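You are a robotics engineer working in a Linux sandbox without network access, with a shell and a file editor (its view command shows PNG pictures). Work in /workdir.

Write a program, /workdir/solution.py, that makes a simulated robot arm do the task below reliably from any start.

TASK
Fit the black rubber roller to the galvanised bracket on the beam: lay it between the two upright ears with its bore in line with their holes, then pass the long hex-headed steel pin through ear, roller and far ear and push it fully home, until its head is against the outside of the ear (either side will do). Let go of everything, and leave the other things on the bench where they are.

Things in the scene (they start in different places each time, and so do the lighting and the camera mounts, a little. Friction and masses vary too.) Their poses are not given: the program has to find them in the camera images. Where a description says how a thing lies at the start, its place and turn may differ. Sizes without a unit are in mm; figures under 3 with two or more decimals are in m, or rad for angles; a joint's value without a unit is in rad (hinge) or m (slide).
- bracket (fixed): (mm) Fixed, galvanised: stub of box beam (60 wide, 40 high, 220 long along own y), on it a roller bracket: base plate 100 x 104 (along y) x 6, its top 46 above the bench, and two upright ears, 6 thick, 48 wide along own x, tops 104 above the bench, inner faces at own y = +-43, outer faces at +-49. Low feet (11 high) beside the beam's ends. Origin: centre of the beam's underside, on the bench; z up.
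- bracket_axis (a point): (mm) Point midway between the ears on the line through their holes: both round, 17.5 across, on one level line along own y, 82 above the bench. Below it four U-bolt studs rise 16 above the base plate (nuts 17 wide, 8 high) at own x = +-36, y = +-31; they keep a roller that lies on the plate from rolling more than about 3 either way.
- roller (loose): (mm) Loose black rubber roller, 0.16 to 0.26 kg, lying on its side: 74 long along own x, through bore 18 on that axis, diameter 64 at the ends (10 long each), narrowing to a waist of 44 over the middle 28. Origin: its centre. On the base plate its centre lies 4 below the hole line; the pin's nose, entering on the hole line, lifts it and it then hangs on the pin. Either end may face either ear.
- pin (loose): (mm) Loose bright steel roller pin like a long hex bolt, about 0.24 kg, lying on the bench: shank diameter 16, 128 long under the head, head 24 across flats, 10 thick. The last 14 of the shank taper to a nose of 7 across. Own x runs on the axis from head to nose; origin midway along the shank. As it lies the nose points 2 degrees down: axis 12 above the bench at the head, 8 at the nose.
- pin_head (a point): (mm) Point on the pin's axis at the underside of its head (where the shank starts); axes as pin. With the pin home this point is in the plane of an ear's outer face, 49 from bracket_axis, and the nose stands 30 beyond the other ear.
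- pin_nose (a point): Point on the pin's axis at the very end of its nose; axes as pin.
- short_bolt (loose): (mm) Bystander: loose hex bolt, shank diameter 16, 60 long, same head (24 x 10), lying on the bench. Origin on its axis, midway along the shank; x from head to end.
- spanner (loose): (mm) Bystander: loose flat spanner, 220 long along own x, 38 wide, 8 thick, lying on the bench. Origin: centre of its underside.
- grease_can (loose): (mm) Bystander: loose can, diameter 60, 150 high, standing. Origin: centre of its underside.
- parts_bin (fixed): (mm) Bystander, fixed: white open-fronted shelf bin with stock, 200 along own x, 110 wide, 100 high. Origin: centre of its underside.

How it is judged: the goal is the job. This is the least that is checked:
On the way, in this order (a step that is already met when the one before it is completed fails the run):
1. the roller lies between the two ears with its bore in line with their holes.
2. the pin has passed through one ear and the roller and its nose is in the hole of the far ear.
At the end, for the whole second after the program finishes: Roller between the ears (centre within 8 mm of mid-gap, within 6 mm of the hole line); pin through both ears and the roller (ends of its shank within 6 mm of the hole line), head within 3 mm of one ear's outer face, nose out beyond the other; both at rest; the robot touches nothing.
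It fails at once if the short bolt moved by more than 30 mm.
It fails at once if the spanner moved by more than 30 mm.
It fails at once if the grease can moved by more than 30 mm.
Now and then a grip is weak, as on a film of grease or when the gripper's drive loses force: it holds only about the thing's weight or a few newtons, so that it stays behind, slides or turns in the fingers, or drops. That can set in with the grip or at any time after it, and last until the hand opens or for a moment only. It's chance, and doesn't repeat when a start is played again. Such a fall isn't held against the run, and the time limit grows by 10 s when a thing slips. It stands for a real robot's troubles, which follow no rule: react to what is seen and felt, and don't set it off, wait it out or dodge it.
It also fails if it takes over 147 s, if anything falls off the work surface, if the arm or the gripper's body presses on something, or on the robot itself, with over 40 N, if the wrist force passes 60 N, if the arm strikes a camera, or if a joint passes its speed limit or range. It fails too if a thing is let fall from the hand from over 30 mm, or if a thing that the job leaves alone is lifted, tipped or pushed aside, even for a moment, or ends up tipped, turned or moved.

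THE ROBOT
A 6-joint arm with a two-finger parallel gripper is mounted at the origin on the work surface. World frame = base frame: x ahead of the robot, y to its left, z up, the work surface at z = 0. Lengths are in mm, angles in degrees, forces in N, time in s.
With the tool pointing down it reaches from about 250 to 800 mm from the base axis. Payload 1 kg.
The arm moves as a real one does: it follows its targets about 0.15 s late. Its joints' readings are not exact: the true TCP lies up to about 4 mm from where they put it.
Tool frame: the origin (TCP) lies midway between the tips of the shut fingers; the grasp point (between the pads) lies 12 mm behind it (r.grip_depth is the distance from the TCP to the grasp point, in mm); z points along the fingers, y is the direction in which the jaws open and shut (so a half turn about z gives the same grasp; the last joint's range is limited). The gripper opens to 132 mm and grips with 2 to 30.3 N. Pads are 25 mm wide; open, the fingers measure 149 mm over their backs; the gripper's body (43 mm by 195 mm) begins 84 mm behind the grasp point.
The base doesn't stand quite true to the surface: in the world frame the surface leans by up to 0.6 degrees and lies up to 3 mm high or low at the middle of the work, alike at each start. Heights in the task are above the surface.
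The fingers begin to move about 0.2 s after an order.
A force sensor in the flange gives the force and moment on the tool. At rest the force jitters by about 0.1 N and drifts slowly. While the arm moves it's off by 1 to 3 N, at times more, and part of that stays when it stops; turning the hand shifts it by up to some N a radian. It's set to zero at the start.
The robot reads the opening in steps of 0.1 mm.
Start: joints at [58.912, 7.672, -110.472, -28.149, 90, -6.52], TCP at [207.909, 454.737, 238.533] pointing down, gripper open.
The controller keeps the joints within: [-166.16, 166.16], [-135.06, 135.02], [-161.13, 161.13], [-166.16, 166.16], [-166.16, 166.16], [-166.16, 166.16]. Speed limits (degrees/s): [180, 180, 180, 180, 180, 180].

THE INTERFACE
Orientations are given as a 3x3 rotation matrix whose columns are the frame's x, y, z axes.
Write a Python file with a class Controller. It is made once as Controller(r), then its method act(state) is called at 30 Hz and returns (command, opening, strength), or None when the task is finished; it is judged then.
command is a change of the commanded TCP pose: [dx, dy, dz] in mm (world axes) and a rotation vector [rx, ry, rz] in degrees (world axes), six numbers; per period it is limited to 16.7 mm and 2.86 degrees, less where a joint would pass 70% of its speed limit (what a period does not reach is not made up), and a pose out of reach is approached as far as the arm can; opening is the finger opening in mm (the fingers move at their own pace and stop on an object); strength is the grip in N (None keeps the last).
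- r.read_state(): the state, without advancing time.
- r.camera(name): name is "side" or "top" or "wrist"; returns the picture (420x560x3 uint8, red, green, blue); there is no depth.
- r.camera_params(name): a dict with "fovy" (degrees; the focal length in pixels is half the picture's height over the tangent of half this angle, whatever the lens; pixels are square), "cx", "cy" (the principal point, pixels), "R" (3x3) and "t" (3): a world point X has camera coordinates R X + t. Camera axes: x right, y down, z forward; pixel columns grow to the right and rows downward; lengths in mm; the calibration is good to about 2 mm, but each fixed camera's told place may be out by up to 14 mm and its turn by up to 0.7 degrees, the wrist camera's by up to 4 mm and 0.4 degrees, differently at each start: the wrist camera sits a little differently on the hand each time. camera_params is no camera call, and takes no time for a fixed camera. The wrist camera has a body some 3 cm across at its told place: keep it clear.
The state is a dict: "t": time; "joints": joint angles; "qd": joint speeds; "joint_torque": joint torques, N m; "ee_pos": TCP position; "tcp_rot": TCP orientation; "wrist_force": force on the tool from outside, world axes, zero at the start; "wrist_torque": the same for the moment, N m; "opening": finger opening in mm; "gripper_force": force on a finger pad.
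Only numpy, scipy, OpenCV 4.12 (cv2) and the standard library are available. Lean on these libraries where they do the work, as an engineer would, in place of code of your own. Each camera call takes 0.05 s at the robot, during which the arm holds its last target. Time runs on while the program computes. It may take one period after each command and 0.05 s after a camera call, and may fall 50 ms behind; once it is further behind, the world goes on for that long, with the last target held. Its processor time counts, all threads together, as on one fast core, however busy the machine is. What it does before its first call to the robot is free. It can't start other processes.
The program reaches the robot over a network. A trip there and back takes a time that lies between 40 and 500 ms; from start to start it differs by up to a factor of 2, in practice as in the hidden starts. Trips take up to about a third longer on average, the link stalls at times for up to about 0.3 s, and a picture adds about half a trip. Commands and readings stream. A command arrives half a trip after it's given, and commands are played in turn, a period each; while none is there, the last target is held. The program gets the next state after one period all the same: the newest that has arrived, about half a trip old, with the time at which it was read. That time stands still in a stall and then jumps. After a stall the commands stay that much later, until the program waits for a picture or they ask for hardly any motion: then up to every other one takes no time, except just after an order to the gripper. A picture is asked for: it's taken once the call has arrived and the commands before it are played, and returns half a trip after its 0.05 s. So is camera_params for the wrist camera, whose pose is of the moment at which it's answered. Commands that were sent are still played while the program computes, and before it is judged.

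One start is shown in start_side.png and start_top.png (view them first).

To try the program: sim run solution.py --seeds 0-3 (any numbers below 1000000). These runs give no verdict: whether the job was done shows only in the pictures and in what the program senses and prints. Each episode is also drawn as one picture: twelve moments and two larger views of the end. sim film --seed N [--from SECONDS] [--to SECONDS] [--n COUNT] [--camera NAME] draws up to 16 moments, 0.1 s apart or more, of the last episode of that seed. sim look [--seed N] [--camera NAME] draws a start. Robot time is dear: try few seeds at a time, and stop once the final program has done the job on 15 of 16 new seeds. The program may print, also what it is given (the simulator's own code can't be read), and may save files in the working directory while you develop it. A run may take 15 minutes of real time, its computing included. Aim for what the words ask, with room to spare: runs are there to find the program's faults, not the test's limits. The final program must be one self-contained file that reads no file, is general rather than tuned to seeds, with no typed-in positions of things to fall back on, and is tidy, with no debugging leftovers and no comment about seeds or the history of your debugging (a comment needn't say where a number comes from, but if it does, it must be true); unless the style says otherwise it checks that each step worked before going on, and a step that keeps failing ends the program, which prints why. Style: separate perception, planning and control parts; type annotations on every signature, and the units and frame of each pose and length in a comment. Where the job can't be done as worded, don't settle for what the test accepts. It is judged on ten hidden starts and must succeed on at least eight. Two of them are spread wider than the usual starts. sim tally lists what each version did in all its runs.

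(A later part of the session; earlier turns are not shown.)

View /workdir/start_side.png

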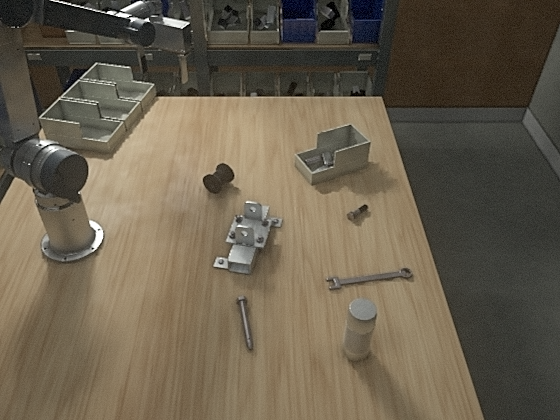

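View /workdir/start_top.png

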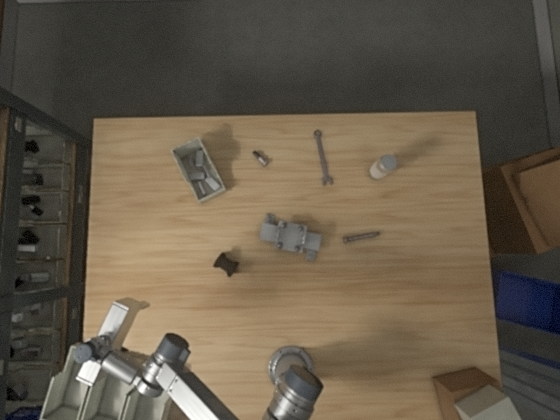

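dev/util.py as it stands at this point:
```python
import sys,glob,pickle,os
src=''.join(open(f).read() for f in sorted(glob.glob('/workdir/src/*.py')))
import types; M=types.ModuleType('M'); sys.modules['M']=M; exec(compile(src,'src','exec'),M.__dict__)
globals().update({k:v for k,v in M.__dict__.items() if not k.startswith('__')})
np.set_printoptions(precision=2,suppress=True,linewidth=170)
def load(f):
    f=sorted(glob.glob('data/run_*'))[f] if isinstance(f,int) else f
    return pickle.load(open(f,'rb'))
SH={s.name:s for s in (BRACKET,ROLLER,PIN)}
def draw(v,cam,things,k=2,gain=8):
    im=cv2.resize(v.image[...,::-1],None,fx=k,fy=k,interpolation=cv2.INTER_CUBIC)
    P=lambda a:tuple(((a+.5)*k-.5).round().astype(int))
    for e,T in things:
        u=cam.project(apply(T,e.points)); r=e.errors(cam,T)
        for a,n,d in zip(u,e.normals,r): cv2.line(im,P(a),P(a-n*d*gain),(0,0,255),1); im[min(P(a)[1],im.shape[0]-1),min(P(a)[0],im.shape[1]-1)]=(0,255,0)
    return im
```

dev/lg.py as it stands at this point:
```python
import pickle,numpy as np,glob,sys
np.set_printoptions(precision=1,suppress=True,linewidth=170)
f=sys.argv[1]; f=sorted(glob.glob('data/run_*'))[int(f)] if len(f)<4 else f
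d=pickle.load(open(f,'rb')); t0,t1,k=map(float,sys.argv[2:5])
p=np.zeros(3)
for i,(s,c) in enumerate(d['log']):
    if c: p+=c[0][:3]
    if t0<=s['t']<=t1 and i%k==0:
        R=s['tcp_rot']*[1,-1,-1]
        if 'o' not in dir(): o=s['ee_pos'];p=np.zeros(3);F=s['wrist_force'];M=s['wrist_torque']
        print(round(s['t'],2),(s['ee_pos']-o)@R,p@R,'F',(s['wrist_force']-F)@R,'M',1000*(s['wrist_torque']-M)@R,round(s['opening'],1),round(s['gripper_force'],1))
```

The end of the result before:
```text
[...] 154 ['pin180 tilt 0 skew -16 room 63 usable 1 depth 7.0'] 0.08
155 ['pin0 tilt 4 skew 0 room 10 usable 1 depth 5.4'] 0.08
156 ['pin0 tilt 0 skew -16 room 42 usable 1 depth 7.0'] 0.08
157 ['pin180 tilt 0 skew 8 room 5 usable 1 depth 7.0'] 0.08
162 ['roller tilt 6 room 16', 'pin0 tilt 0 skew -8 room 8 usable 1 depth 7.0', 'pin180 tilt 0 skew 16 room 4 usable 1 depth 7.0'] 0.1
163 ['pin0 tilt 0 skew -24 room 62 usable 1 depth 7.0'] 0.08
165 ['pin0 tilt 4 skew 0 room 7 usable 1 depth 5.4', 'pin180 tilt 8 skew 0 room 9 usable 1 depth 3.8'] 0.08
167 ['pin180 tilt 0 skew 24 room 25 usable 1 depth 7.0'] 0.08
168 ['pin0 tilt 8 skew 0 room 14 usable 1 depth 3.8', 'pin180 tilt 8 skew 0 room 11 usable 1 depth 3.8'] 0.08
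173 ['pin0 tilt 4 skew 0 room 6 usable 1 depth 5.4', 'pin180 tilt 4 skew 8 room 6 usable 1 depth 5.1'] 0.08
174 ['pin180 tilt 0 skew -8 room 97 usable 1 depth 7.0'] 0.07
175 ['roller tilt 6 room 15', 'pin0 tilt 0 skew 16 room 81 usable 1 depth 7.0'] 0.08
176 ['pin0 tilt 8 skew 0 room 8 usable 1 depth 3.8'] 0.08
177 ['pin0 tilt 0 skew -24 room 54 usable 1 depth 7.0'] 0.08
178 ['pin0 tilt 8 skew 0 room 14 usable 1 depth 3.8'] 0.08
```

```bash
cd /workdir; sim run dev/logged.py --seeds 5-7
```

```text
seed 5: ran (89.02 s, 0.58 s of it while the program computed)
  peaks (forces smoothed over 0.04 s; joint_speed as a share of its limit): {'wrist_N': 2.43, 'joint_speed': 0.47}
  printed:
          fit bracket 3 [659.77  40.14  -4.78] moved [ 1.46  2.09 -4.78] yaw 171.8 pitch -0.3 sup 0.99
          fit roller 2 [400.   374.41  22.84] moved [ 1.64  1.59 -4.38] yaw 41.2 pitch 0.1 sup 0.94
          fit roller 1 [660.04  41.08 137.47] moved [ 0.58  0.03 -3.58] yaw 81.6 pitch -5.4 sup 0.27
     29.7 s  seating the roller failed: the roller has shifted in the fingers
          fit roller 2 [488.63 120.4   24.54] moved [ 1.92  0.97 -1.11] yaw 13.8 pitch 0.3 sup 0.97
          fit roller 1 [660.82  43.2  137.52] moved [ 2.79 -0.13 -3.37] yaw 81.9 pitch -8.2 sup 0.32
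     46.6 s  seating the roller failed: the roller has shifted in the fingers
          fit roller 2 [489.84 120.88  24.94] moved [ 1.27  1.62 -0.7 ] yaw 13.8 pitch 0.3 sup 0.96
          fit roller 1 [660.87  42.98 136.75] moved [ 2.59 -0.12 -3.98] yaw 81.8 pitch -8.3 sup 0.36
     64.0 s  seating the roller failed: the roller has shifted in the fingers
          fit roller 2 [489.63 120.88  25.14] moved [ 1.07  1.67 -0.51] yaw 13.8 pitch 0.3 sup 0.99
          fit roller 1 [660.41  41.79 137.81] moved [ 1.27  0.25 -2.92] yaw 81.3 pitch -5.2 sup 0.27
     81.1 s  seating the roller failed: the roller has shifted in the fingers
     87.1 s  gave up: seating the roller failed 4 times
    saved data/run_214689004.pkl
seed 6: ran (111.37 s, 1.53 s of it while the program computed)
  peaks (forces smoothed over 0.04 s; joint_speed as a share of its limit): {'wrist_N': 12.44, 'joint_speed': 0.47}
  printed:
          fit bracket 3 [ 656.46 -122.46   -2.94] moved [-1.18  1.96 -2.94] yaw -4.5 pitch 0.1 sup 0.99
          fit roller 2 [639.23 268.13  22.18] moved [ 2.45  3.24 -6.89] yaw 103.4 pitch -0.1 sup 0.83
          fit roller 1 [ 656.58 -122.04  143.44] moved [0.05 0.05 0.48] yaw 85.6 pitch 0.3 sup 1.00
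          press 30.6-33.5 hit off goal [0.01 0.2  0.9 ] F [-0.7 -2.6  4.7]
          fit roller 1 [ 657.06 -122.36   70.48] moved [-0.   -0.46 -4.58] yaw 85.6 pitch 0.0 sup 0.92
     37.2 s  seating the roller failed: the roller is not in line between the ears
          fit roller 2 [652.87 -90.62  31.84] moved [ 7.67 -2.08  2.82] yaw 96.1 pitch -0.0 sup 0.09
          fit roller 2 [ 657.04 -122.88   71.95] moved [ 0.26  3.05 -5.07] yaw 85.6 pitch 0.1 sup 0.93
          fit roller 2 [ 657.05 -122.79   71.72] moved [-15.48   1.34   8.04] yaw 85.6 pitch 0.4 sup 0.94
          fit roller 2 [ 657.04 -122.83   71.82] moved [ 1.97 -1.87 15.96] yaw 85.7 pitch -0.1 sup 0.92
          fit roller 2 [ 657.03 -122.9    72.06] moved [ 15.54   7.03 -20.9 ] yaw 85.7 pitch 0.3 sup 0.93
          fit roller 2 [ 657.04 -122.87   71.94] moved [ -8.81   7.03 -23.48] yaw 85.7 pitch 0.0 sup 0.93
          fit pin 2 [ 555.93 -276.01    7.86] moved [0.86 1.12 1.65] yaw -55.4 pitch 1.8 sup 0.84
          press 49.0-50.6 free off goal [0.07 0.16 0.31] F [-0.1 -0.1 -0. ]
          ends [1.2, -5.4] grip [30.   -0.   -7.19]
          ends [-0.0, 6.7] grip [25.5 -0.  -0.6]
     56.7 s  fitting the pin failed: the pin has slipped in the fingers
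          fit pin 2 [435.59  30.74   5.94] moved [ 0.55 -0.3   0.88] yaw 4.0 pitch 1.9 sup 0.90
          press 71.2-72.8 free off goal [0.03 0.1  0.34] F [ 0.5 -0.  -0.3]
          ends [-0.5, 0.4] grip [30.01 -0.   -7.27]
          ends [-0.0, -0.1] grip [30.29 -0.   -8.18]
          press 80.7-90.2 free off goal [-0.36 -0.02 -0.27] F [-0.3  0.8 -0.2] [-1.2  0.5  0.4] [-1.1  0.9  0.3] [-1.2  0.9 -0.2]
          ends [-0.4, None] grip [30.29 -0.   -8.18]
          press 95.8-106.7 hit off goal [-7.75  0.2   0.03] F [-1.6  0.7  0.1] [-3.2  0.9 -2. ] [-3.8  1.3  0.3] [-13.   -0.1   1.9]
    106.9 s  pin home: its head was felt +1.2 mm from where it belongs
          fit roller 1 [ 656.49 -127.61   71.83] moved [-5.29 -0.3  -3.24] yaw 85.7 pitch -0.2 sup 0.92
    109.7 s  done
    saved data/run_214717451.pkl
seed 7: ran (104.58 s, 0.88 s of it while the program computed)
  peaks (forces smoothed over 0.04 s; joint_speed as a share of its limit): {'wrist_N': 13.71, 'joint_speed': 0.6}
  printed:
          fit bracket 3 [628.2  -48.45  -3.43] moved [ 0.25 -2.54 -3.43] yaw 169.6 pitch -0.3 sup 1.00
          fit roller 2 [ 479.29 -428.99   29.71] moved [ 0.62 -0.84  1.14] yaw 166.7 pitch -0.1 sup 0.99
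          fit roller 1 [628.29 -50.15 142.1 ] moved [ 1.79  0.01 -0.48] yaw -100.3 pitch 1.0 sup 0.55
     23.5 s  seating the roller failed: the roller has shifted in the fingers
          fit roller 2 [459.76  33.01  24.98] moved [ 2.3   1.97 -3.78] yaw 53.9 pitch -0.0 sup 0.99
          fit roller 1 [628.37 -47.94 142.89] moved [ 0.27 -0.15  0.74] yaw 79.7 pitch 0.7 sup 1.00
          press 43.0-44.1 hit off goal [-0.18  0.17  5.01] F [-1.7 -2.5  5. ]
          fit roller 1 [628.97 -48.44  70.68] moved [ 0.13  0.43 -3.88] yaw -100.5 pitch -0.3 sup 0.90
     47.0 s  roller seated
          fit pin 2 [469.34 427.48   2.59] moved [-0.32 -1.4  -4.3 ] yaw -23.3 pitch 1.9 sup 0.88
          press 54.2-55.1 free off goal [-0.65 -0.39  0.35] F [ 0.1 -0.2 -0.7]
          ends [1.1, 1.7] grip [30.5  -0.   -7.57]
          ends [-0.1, -1.4] grip [32.11 -0.   -8.13]
     61.4 s  fitting the pin failed: the pin has slipped in the fingers
          fit pin 2 [460.95  61.47   8.09] moved [1.92 0.2  2.34] yaw 7.5 pitch 1.9 sup 0.80
          press 74.3-75.3 free off goal [-0.23  0.09  0.35] F [ 0.1 -0.1  0.5]
          ends [-0.6, -2.5] grip [30.14 -0.   -7.46]
          ends [-0.1, -0.1] grip [27.9  -0.   -5.57]
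          press 82.0-88.6 free off goal [-0.33 -0.14 -0.46] F [-0.2  1.3  0.2] [-1.3  2.4 -0.1] [-1.2  3.1 -0.6] [-1.6  3.2 -0.8]
          ends [-0.4, -1.6] grip [27.9  -0.   -5.57]
          press 92.9-100.3 hit off goal [-7.6  -0.43 -0.04] F [-1.8 -0.3  0. ] [-3.9 -1.1 -1.3] [-3.4 -2.1 -0.2] [-14.3   1.1  -3. ]
    100.6 s  pin home: its head was felt +1.4 mm from where it belongs
          fit roller 1 [627.74 -53.55  71.26] moved [ 5.38  0.14 -3.33] yaw -100.2 pitch 0.3 sup 1.00
    103.0 s  done
    saved data/run_214714311.pkl
seed 5 drawn, picture: /workdir/pics/film_9_5.png
seed 6 drawn, picture: /workdir/pics/film_9_6.png
seed 7 drawn, picture: /workdir/pics/film_9_7.png
3 run
```

```bash
cd /workdir; cat > dev/fv.py <<'E'
import sys;sys.path.insert(0,'dev')
from util import *
ims=[]
for a in sys.argv[1:]:
    n,idx=a.split(':'); d=load(f'data/run_{n}.pkl')
    for i in idx.split(','):
        if i[0]=='s':
            im=d['shots'][int(i[1:])][1][...,::-1]; ims.append(cv2.resize(im,None,fx=2,fy=2,interpolation=cv2.INTER_CUBIC)[:,340:880]); continue
        F=d['fits'][int(i)]; v=View(*F['views'][-1]); c=Camera(*F['cam2'][:3]); h=v.hidden(c)|v.cover(c,*F['k'].get('screen',((),np.eye(4))),3)
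        ims.append(draw(v,c,[(silhouette_edges(v,h,c,SH[F['shape']],F['frame'],3),inv(v.carrier@c.mount)@F['frame'])],gain=5)[:,340:880])
while len(ims)%4: ims.append(ims[0]*0)
cv2.imwrite('/tmp/m.png',np.vstack([np.hstack(ims[i:i+4]) for i in range(0,len(ims),4)]))
E
rm /tmp/m.png; python3 dev/fv.py 214689004:2 214714311:2,5,s14,s15 214717451:1,3,s12
```

View /tmp/m.png

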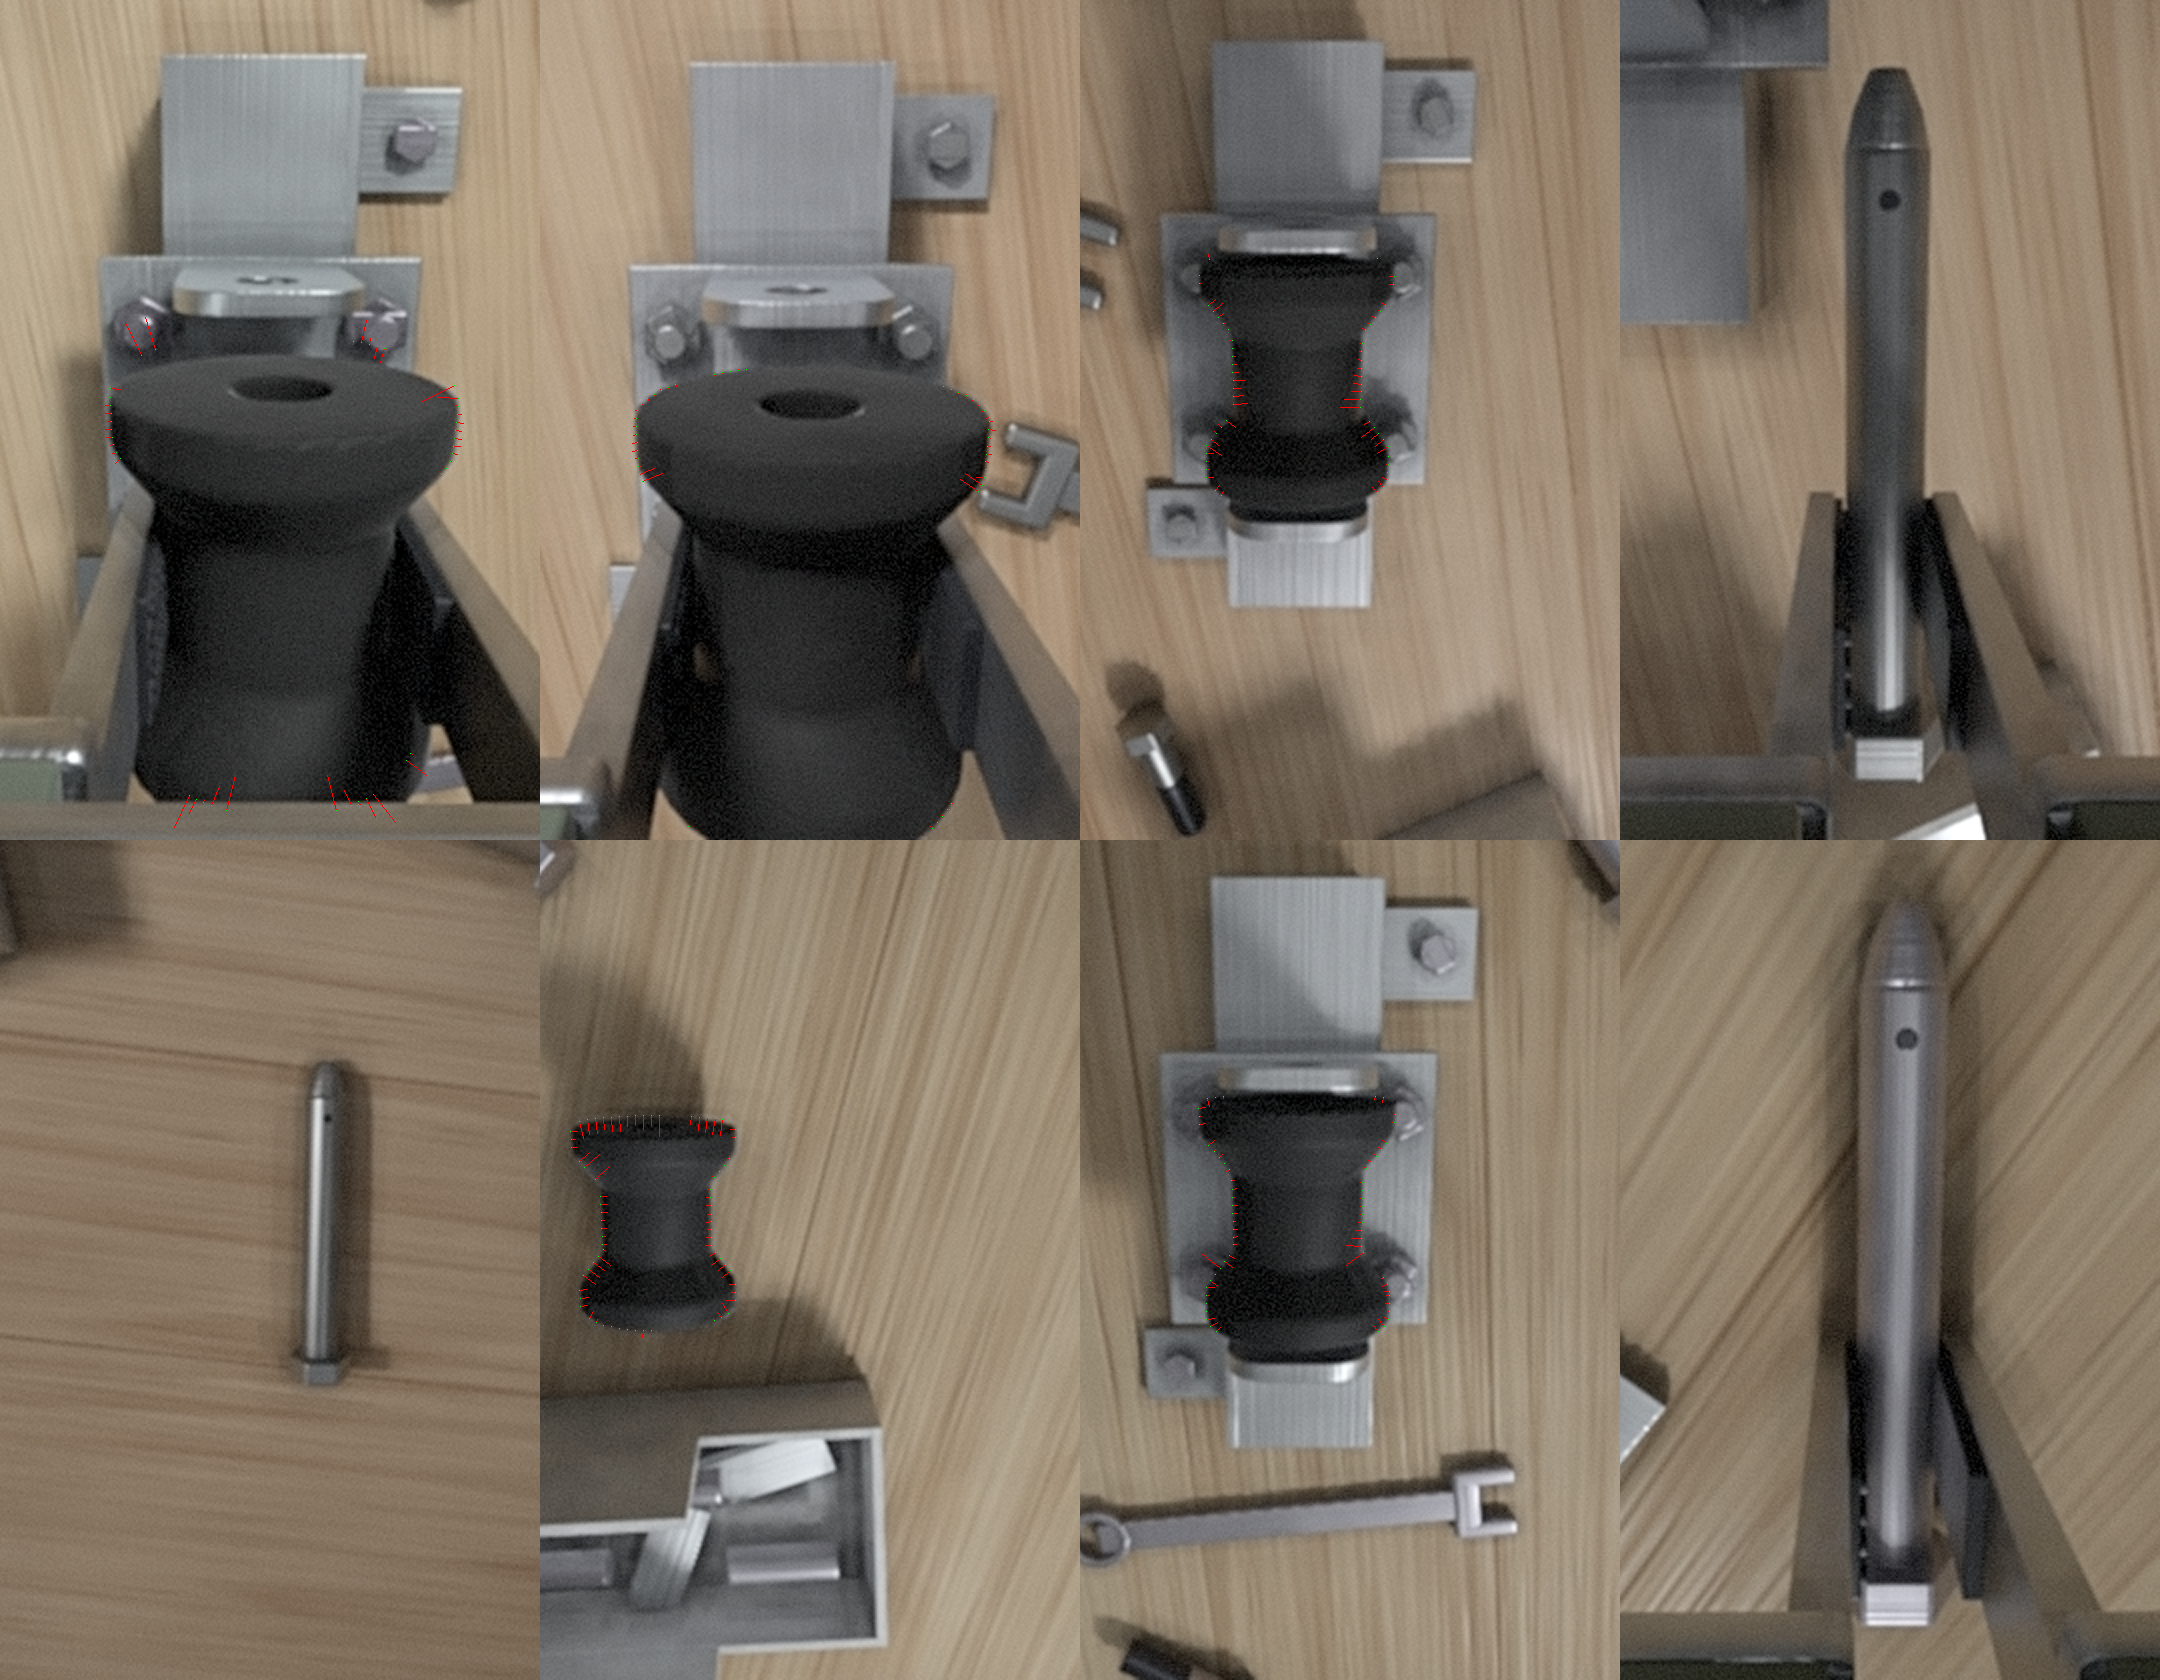

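```bash
cd /workdir; python3 dev/lg.py data/run_214714311.pkl 42 45.2 4; cat > dev/t13.py <<'E'
import sys;sys.path.insert(0,'dev')
from util import *
ims=[];R=[]
for n in ('214689004','214717451','214714311'):
    d=load(f'data/run_{n}.pkl')
    for F in d['fits']:
        if F['shape']!='roller' or len(F['views'])<2 or F['frame'][2,3]>40 or F['support']<.8: continue
        vs=[View(*v) for v in F['views']]; c=Camera(*F['cam'][:3]); T=F['frame']; es=[silhouette_edges(v,v.hidden(c),c,ROLLER,T,3) for v in vs]
        def res(x,free):
            out=[]
            for v,e in zip(vs,es):
                p=e.points*[1+x[5]*free/100,1+x[6]*free/100,1+x[6]*free/100]; out.append(replace(e,points=p).errors(c,inv(v.carrier@c.mount)@T@pose(x[:3],(0,0,x[3])))+x[4])
            return np.r_[np.concatenate(out),x*.01]
        tr=-3.3-.007*T[1,3]+32
        for free in (0,1):
            x=least_squares(res,np.zeros(7),loss='cauchy',f_scale=.5,args=(free,)).x; print('z err %.1f bias %.2f scale %.1f %.1f'%(T[2,3]+x[2]-tr,*x[4:]),end=' | ')
        print('was %.1f'%(T[2,3]-tr))
E
python3 dev/t13.py
```

```text
42.1 [0. 0. 0.] [0. 0. 0.] F [0. 0. 0.] M [0. 0. 0.] 43.7 15.1
42.23 [  0.1  -0.4 -10.3] [ 0.   0.  -5.9] F [ 0.9  0.6 -0.8] M [-7.  -7.5 -3.4] 43.7 15.1
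42.34 [  0.1  -0.8 -22.3] [ 0.   0.  -6.2] F [ 0.9 -0.3 -0.6] M [-8.  -7.7 -3.1] 43.7 15.1
42.5 [  0.2  -0.9 -38.1] [ 0.   0.  -6.2] F [ 0.9 -0.1 -1. ] M [ 9.8  2.1 -0.4] 43.7 15.1
42.58 [  0.3  -1.  -44.9] [ 0.   0.  -6.2] F [ 0.8  0.2 -1. ] M [ 3.8 -6.5 -3.7] 43.7 15.1
43.01 [  0.3  -0.6 -54.6] [ 0.   0.  -6.3] F [ 0.9 -0.3 -1. ] M [-8.8 -2.6 -7.1] 43.7 15.1
43.16 [  0.3  -0.6 -54.6] [ 0.   0.  -6.9] F [ 0.8 -0.4 -0.8] M [-11.6  -4.2  -1.2] 43.7 15.1
43.33 [  0.3  -0.6 -54.6] [ 0.   0.  -7.5] F [ 0.9 -0.1 -1.1] M [-5.4 -1.8 -2.8] 43.7 15.1
43.36 [  0.3  -0.6 -54.6] [ 0.   0.1 -8.1] F [ 0.8 -0.3 -1. ] M [-1.6  3.2 -5.3] 43.7 15.1
43.36 [  0.3  -0.6 -54.6] [ 0.   0.1 -8.3] F [ 0.8 -0.3 -1. ] M [-1.6  3.2 -5.3] 43.7 15.1
43.67 [  0.3  -0.6 -55.6] [ 0.   0.1 -8.8] F [ 0.2 -0.8 -1. ] M [-73.7  28.1 -15.2] 43.7 15.0
43.85 [  0.3  -0.5 -55.6] [ 0.   0.1 -9.3] F [ 0.4 -0.8 -0. ] M [-138.7    9.7  -29.5] 43.7 15.0
43.97 [  0.2  -0.4 -55.8] [ 0.   0.1 -9.5] F [-0.2 -1.7  1.3] M [-309.2   50.4  -48.8] 43.7 15.0
44.12 [  0.2  -0.3 -56. ] [ 0.   0.  -7.6] F [-1.  -3.   4.5] M [-553.   131.3  -91.6] 43.7 15.0
44.25 [  0.1  -0.2 -56.3] [ 0.   0.  -7.6] F [-2.3 -3.3  6.3] M [-646.5  305.1 -102. ] 43.7 15.0
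44.38 [  0.1  -0.  -56.3] [ 0.   0.  -7.6] F [-0.2 -6.3 10.8] M [-1299.1   -51.    -30.8] 43.7 15.0
44.51 [  0.1   0.  -56.3] [ 0.   0.  -6.9] F [-0.2 -5.9 10.7] M [-1255.9   -57.3   -30.8] 43.6 30.0
45.03 [  0.2  -0.9 -57.3] [-0.  -0.   6.5] F [ 0.9 -0.4  0.9] M [  0.6  -7.4 -10.3] 60.0 0.0
45.17 [  0.2  -0.9 -57.4] [-0.1 -0.2 31.8] F [ 0.8 -0.1  0.8] M [-2.7  6.7 -9.4] 60.0 0.0
z err -2.6 bias -0.64 scale 0.0 0.0 | z err -2.7 bias -0.10 scale -0.9 -1.8 | was -3.2
z err -1.6 bias -0.80 scale 0.0 0.0 | z err -0.9 bias -0.49 scale -1.2 -1.0 | was -3.3
z err -0.7 bias -0.93 scale 0.0 0.0 | z err 0.4 bias -0.45 scale -1.8 -1.5 | was -2.9
z err -0.3 bias -0.98 scale 0.0 0.0 | z err 0.7 bias -0.50 scale -1.8 -1.4 | was -2.7
z err -5.0 bias -0.54 scale 0.0 0.0 | z err -5.1 bias -0.60 scale 0.0 0.2 | was -4.6
z err 1.0 bias -1.18 scale 0.0 0.0 | z err 1.8 bias -0.40 scale -2.0 -2.5 | was -2.0
z err -2.6 bias -0.70 scale 0.0 0.0 | z err -2.4 bias -0.47 scale -0.7 -0.8 | was -3.5
```

```bash
cd /workdir; cat > dev/t14.py <<'E'
import sys;sys.path.insert(0,'dev')
from util import *
for n,i,tc in (('214717451',2,33.4),('214714311',4,44.0)):
    d=load(f'data/run_{n}.pkl'); F=d['fits'][i]; H=F['views'][0][1]; print(n,'grip',(inv(H)@F['frame'])[:3,3],'hand',H[:3,3],'cam',F['cam'][0][:3,3])
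    st=[s for s,_ in d['log']]; k=min(st,key=lambda s:abs(s['t']-tc)); print(' contact',k['ee_pos'])
    g=[s for s in st if s['gripper_force']>20 and s['t']>tc-16][0]; print(' grasp',g['t'],g['ee_pos'])
    print([(round(s['t'],1),round(s['wrist_force'][2],1),round(s['opening'],1)) for s in st if g['t']-.5<s['t']<tc+1.5][::8])
E
python3 dev/t14.py | sed 's/np.float64//g'; rm /tmp/m.png; python3 dev/fv.py 214717451:2 214714311:4
```

View /tmp/m.png

```text
214717451 grip [  0.12   0.05 -16.18] hand [ 656.6  -121.98  127.26] cam [  74.92  -12.15 -152.04]
 contact [ 656.75 -122.18   55.78]
 grasp 23.4667 [639.38 268.36   6.47]
[(23.5, (-0.3), 43.5), (23.7, (-0.5), 43.5), (23.9, (-0.3), 43.5), (24.3, (-3.0), 43.5), (24.5, (-2.4), 43.5), (24.8, (-1.5), 43.5), (25.1, (-1.7), 43.5), (25.4, (-1.3), 43.5), (25.6, (-2.2), 43.5), (25.9, (-1.9), 43.5), (26.1, (-2.2), 43.5), (26.3, (-3.5), 43.5), (26.7, (-2.9), 43.5), (26.9, (-2.8), 43.5), (27.2, (-2.3), 43.5), (28.5, (-2.0), 43.5), (28.7, (-2.3), 43.5), (29.0, (-2.3), 43.6), (29.2, (-1.9), 43.7), (29.5, (-0.5), 43.7), (29.8, (-1.6), 43.7), (30.7, (-1.6), 43.7), (31.0, (-1.5), 43.7), (31.3, (-1.6), 43.7), (31.5, (-1.7), 43.7), (31.8, (-1.9), 43.7), (32.1, (-1.5), 43.7), (32.3, (-1.3), 43.7), (32.6, (-1.2), 43.7), (32.9, (-1.3), 43.7), (33.1, (-1.5), 43.7), (33.4, (1.5), 43.7), (33.7, (6.4), 43.7), (34.5, (0.5), 59.9), (34.8, (0.2), 60.0)]
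214714311 grip [  0.02  -0.15 -16.74] hand [628.13 -47.95 126.15] cam [  74.66   -9.52 -154.1 ]
 contact [628.49 -47.96  58.99]
 grasp 28.025 [467.07  27.65 147.52]
[(27.5, (-2.2), 43.5), (27.8, (-1.9), 43.5), (28.1, (-1.8), 43.5), (28.3, (-1.8), 43.5), (28.6, (-1.9), 43.5), (28.9, (-1.7), 43.5), (29.1, (-1.3), 43.5), (29.8, (-1.5), 43.5), (30.1, (-1.6), 43.5), (30.3, (-1.4), 43.5), (30.9, (0.4), 65.4), (31.2, (-0.4), 65.4), (31.5, (-0.8), 65.4), (31.7, (-0.6), 65.4), (32.0, (-0.4), 65.4), (32.3, (-0.8), 87.9), (33.0, (-0.2), 131.8), (33.3, (0.2), 131.8), (33.5, (0.3), 131.8), (33.8, (1.0), 131.8), (34.1, (-0.7), 131.8), (34.9, (-0.2), 131.8), (35.2, (-0.2), 131.8), (35.5, (-0.2), 95.8), (35.7, (0.8), 76.0), (36.0, (-0.8), 76.0), (36.2, (1.5), 76.0), (36.5, (0.6), 76.0), (37.1, (0.1), 76.0), (37.4, (0.0), 76.0), (38.0, (1.0), 43.3), (38.2, (1.0), 43.3), (38.5, (-3.7), 43.3), (38.8, (-2.7), 43.3), (39.0, (-2.2), 43.3), (39.3, (-1.8), 43.3), (39.6, (-2.1), 43.3), (39.9, (-2.1), 43.3), (40.1, (-1.8), 43.3), (40.4, (-2.3), 43.3), (40.6, (-1.8), 43.3), (41.4, (-2.0), 43.3), (41.6, (-2.1), 43.6), (41.9, (-1.8), 43.6), (42.2, (-0.7), 43.7), (42.5, (-2.6), 43.7), (43.0, (-2.0), 43.7), (43.3, (-2.0), 43.7), (43.4, (-2.0), 43.7), (43.8, (-1.2), 43.7), (44.1, (3.0), 43.7), (44.4, (9.7), 43.7), (45.0, (-0.0), 60.0), (45.3, (-0.2), 60.0)]
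```

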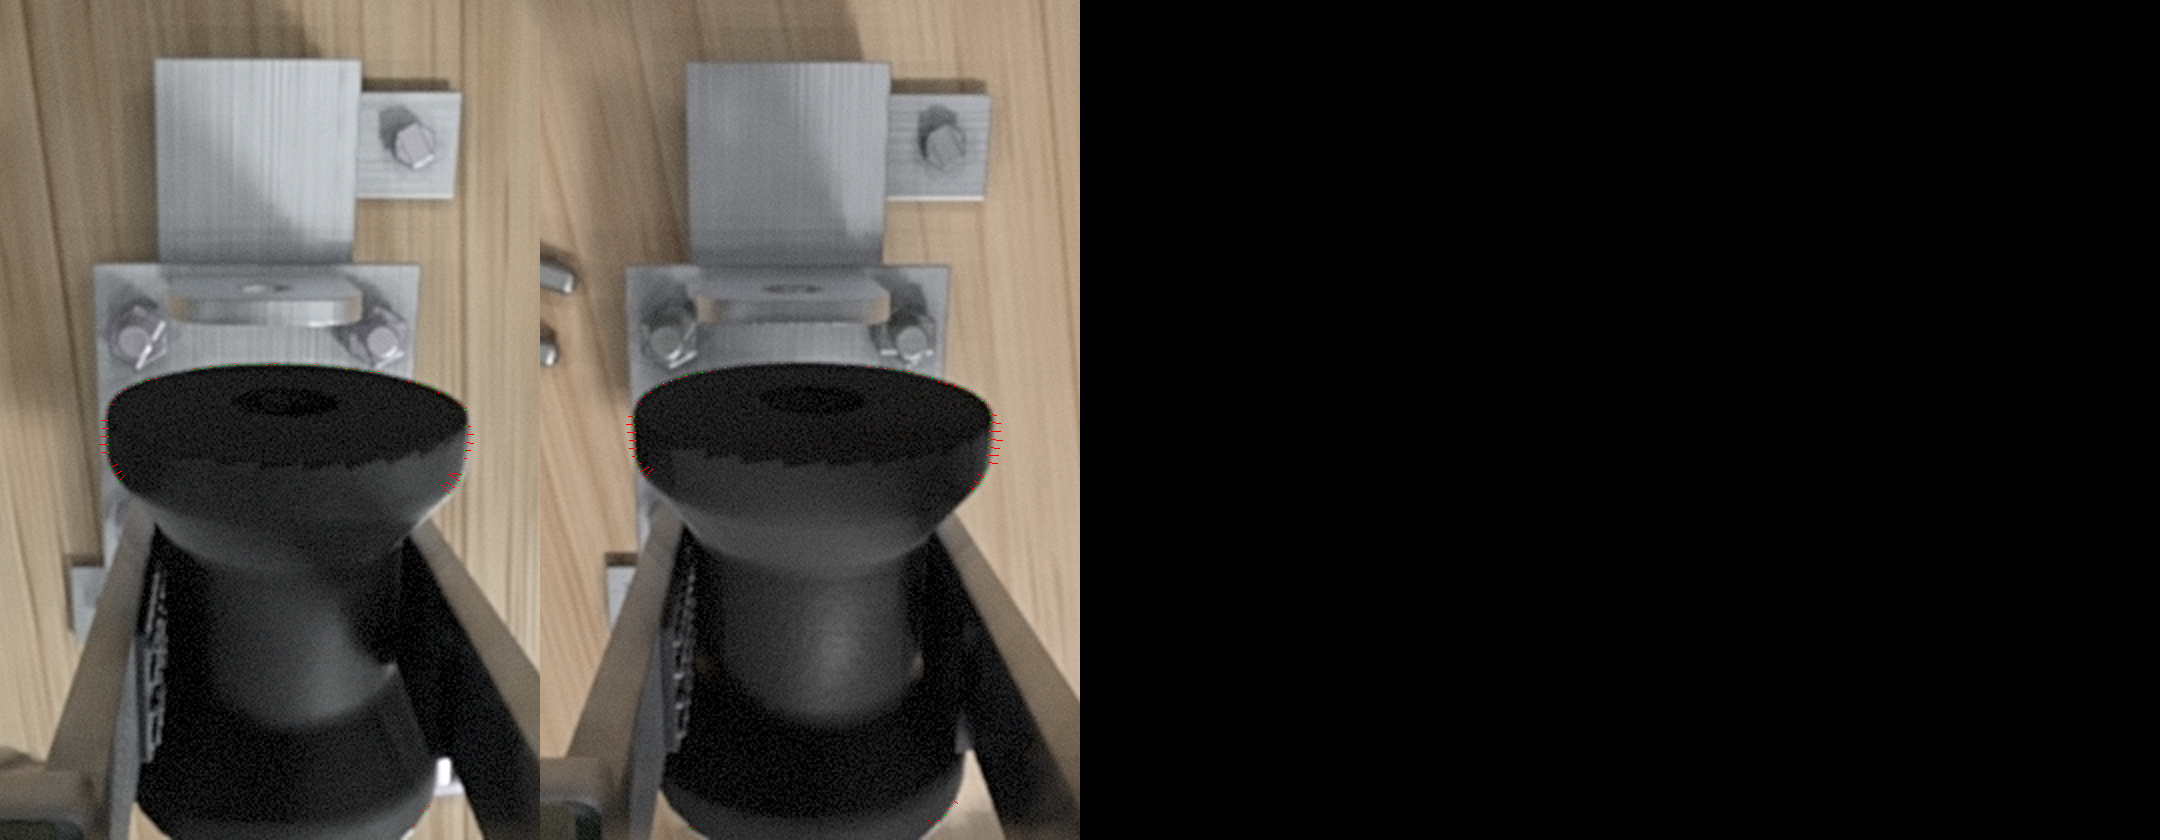

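```bash
cd /workdir; sim film --seed 7 --from 41 --to 45.5 --n 12 --camera wrist; sim tally
```

```text
picture: /workdir/pics/part_0_7.png
version 1, dev/probe.py: 1 runs, on seeds 0; peak wrist force 1 N, highest fall 0 mm, largest shift of a thing to be left alone 0 mm
version 2, dev/probe2.py: 1 runs, on seeds 1; peak wrist force 1 N, highest fall 0 mm, largest shift of a thing to be left alone 0 mm
version 3, dev/probe2.py: 1 runs, on seeds 1; peak wrist force 50 N, highest fall 0 mm, largest shift of a thing to be left alone 0 mm
version 4, dev/probe3.py: 3 runs, on seeds 2-4; peak wrist force 29 N, highest fall 1 mm, largest shift of a thing to be left alone 0 mm
version 5, dev/logged.py: 3 runs, on seeds 5-7; peak wrist force 14 N, highest fall 3 mm, largest shift of a thing to be left alone 0 mm
The program as it stands hasn't run.
```

View /workdir/pics/part_0_7.png

```bash
cd /workdir; cat > dev/t15.py <<'E'
import sys;sys.path.insert(0,'dev')
from util import *
import collections
R=collections.defaultdict(list)
# radial error of the roller's outline along its axis, on the bench, with the height fixed to the touched bench plane
for n in ('214689004','214717451','214714311'):
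    d=load(f'data/run_{n}.pkl')
    for F in d['fits']:
        if F['shape']!='roller' or len(F['views'])<2 or F['frame'][2,3]>40 or F['support']<.8: continue
        c=Camera(*F['cam'][:3]); T0=F['frame'].copy(); T0[2,3]=-3.3-.007*T0[1,3]+32
        for v in F['views']:
            v=View(*v); T=fit([v],c,ROLLER,T0,(5,5,.01,.01,.01,3)).frame; e=silhouette_edges(v,v.hidden(c),c,ROLLER,T,3); r=e.errors(c,inv(v.carrier@c.mount)@T)
            for p,x in zip(e.points,r): R[int(abs(p[0])//3*3) if abs(p[0])<36.9 else 37].append(x)
for k in sorted(R): print(k,len(R[k]),np.median(R[k]).round(2))
E
python3 dev/t15.py
```

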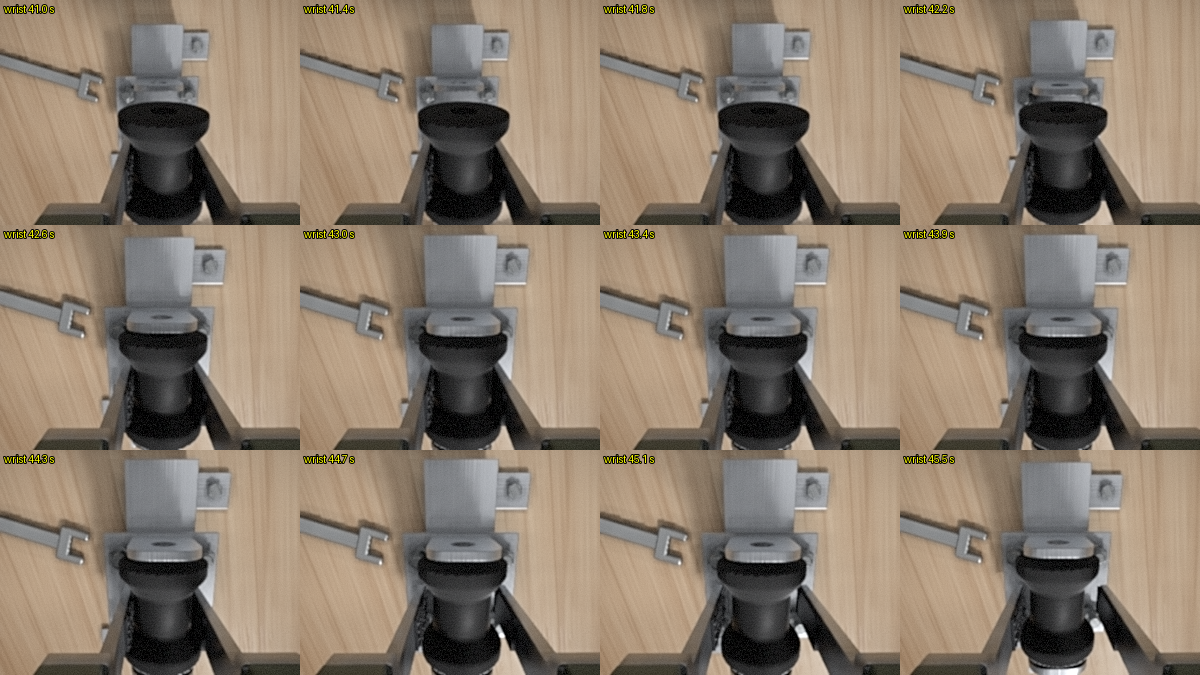

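```text
0 50 0.88
3 49 0.85
6 44 0.81
9 50 0.79
12 33 0.6
15 62 0.66
18 63 0.79
21 66 0.79
24 40 0.94
27 35 1.08
30 54 0.97
33 44 1.01
36 1 1.66
37 523 1.35
```

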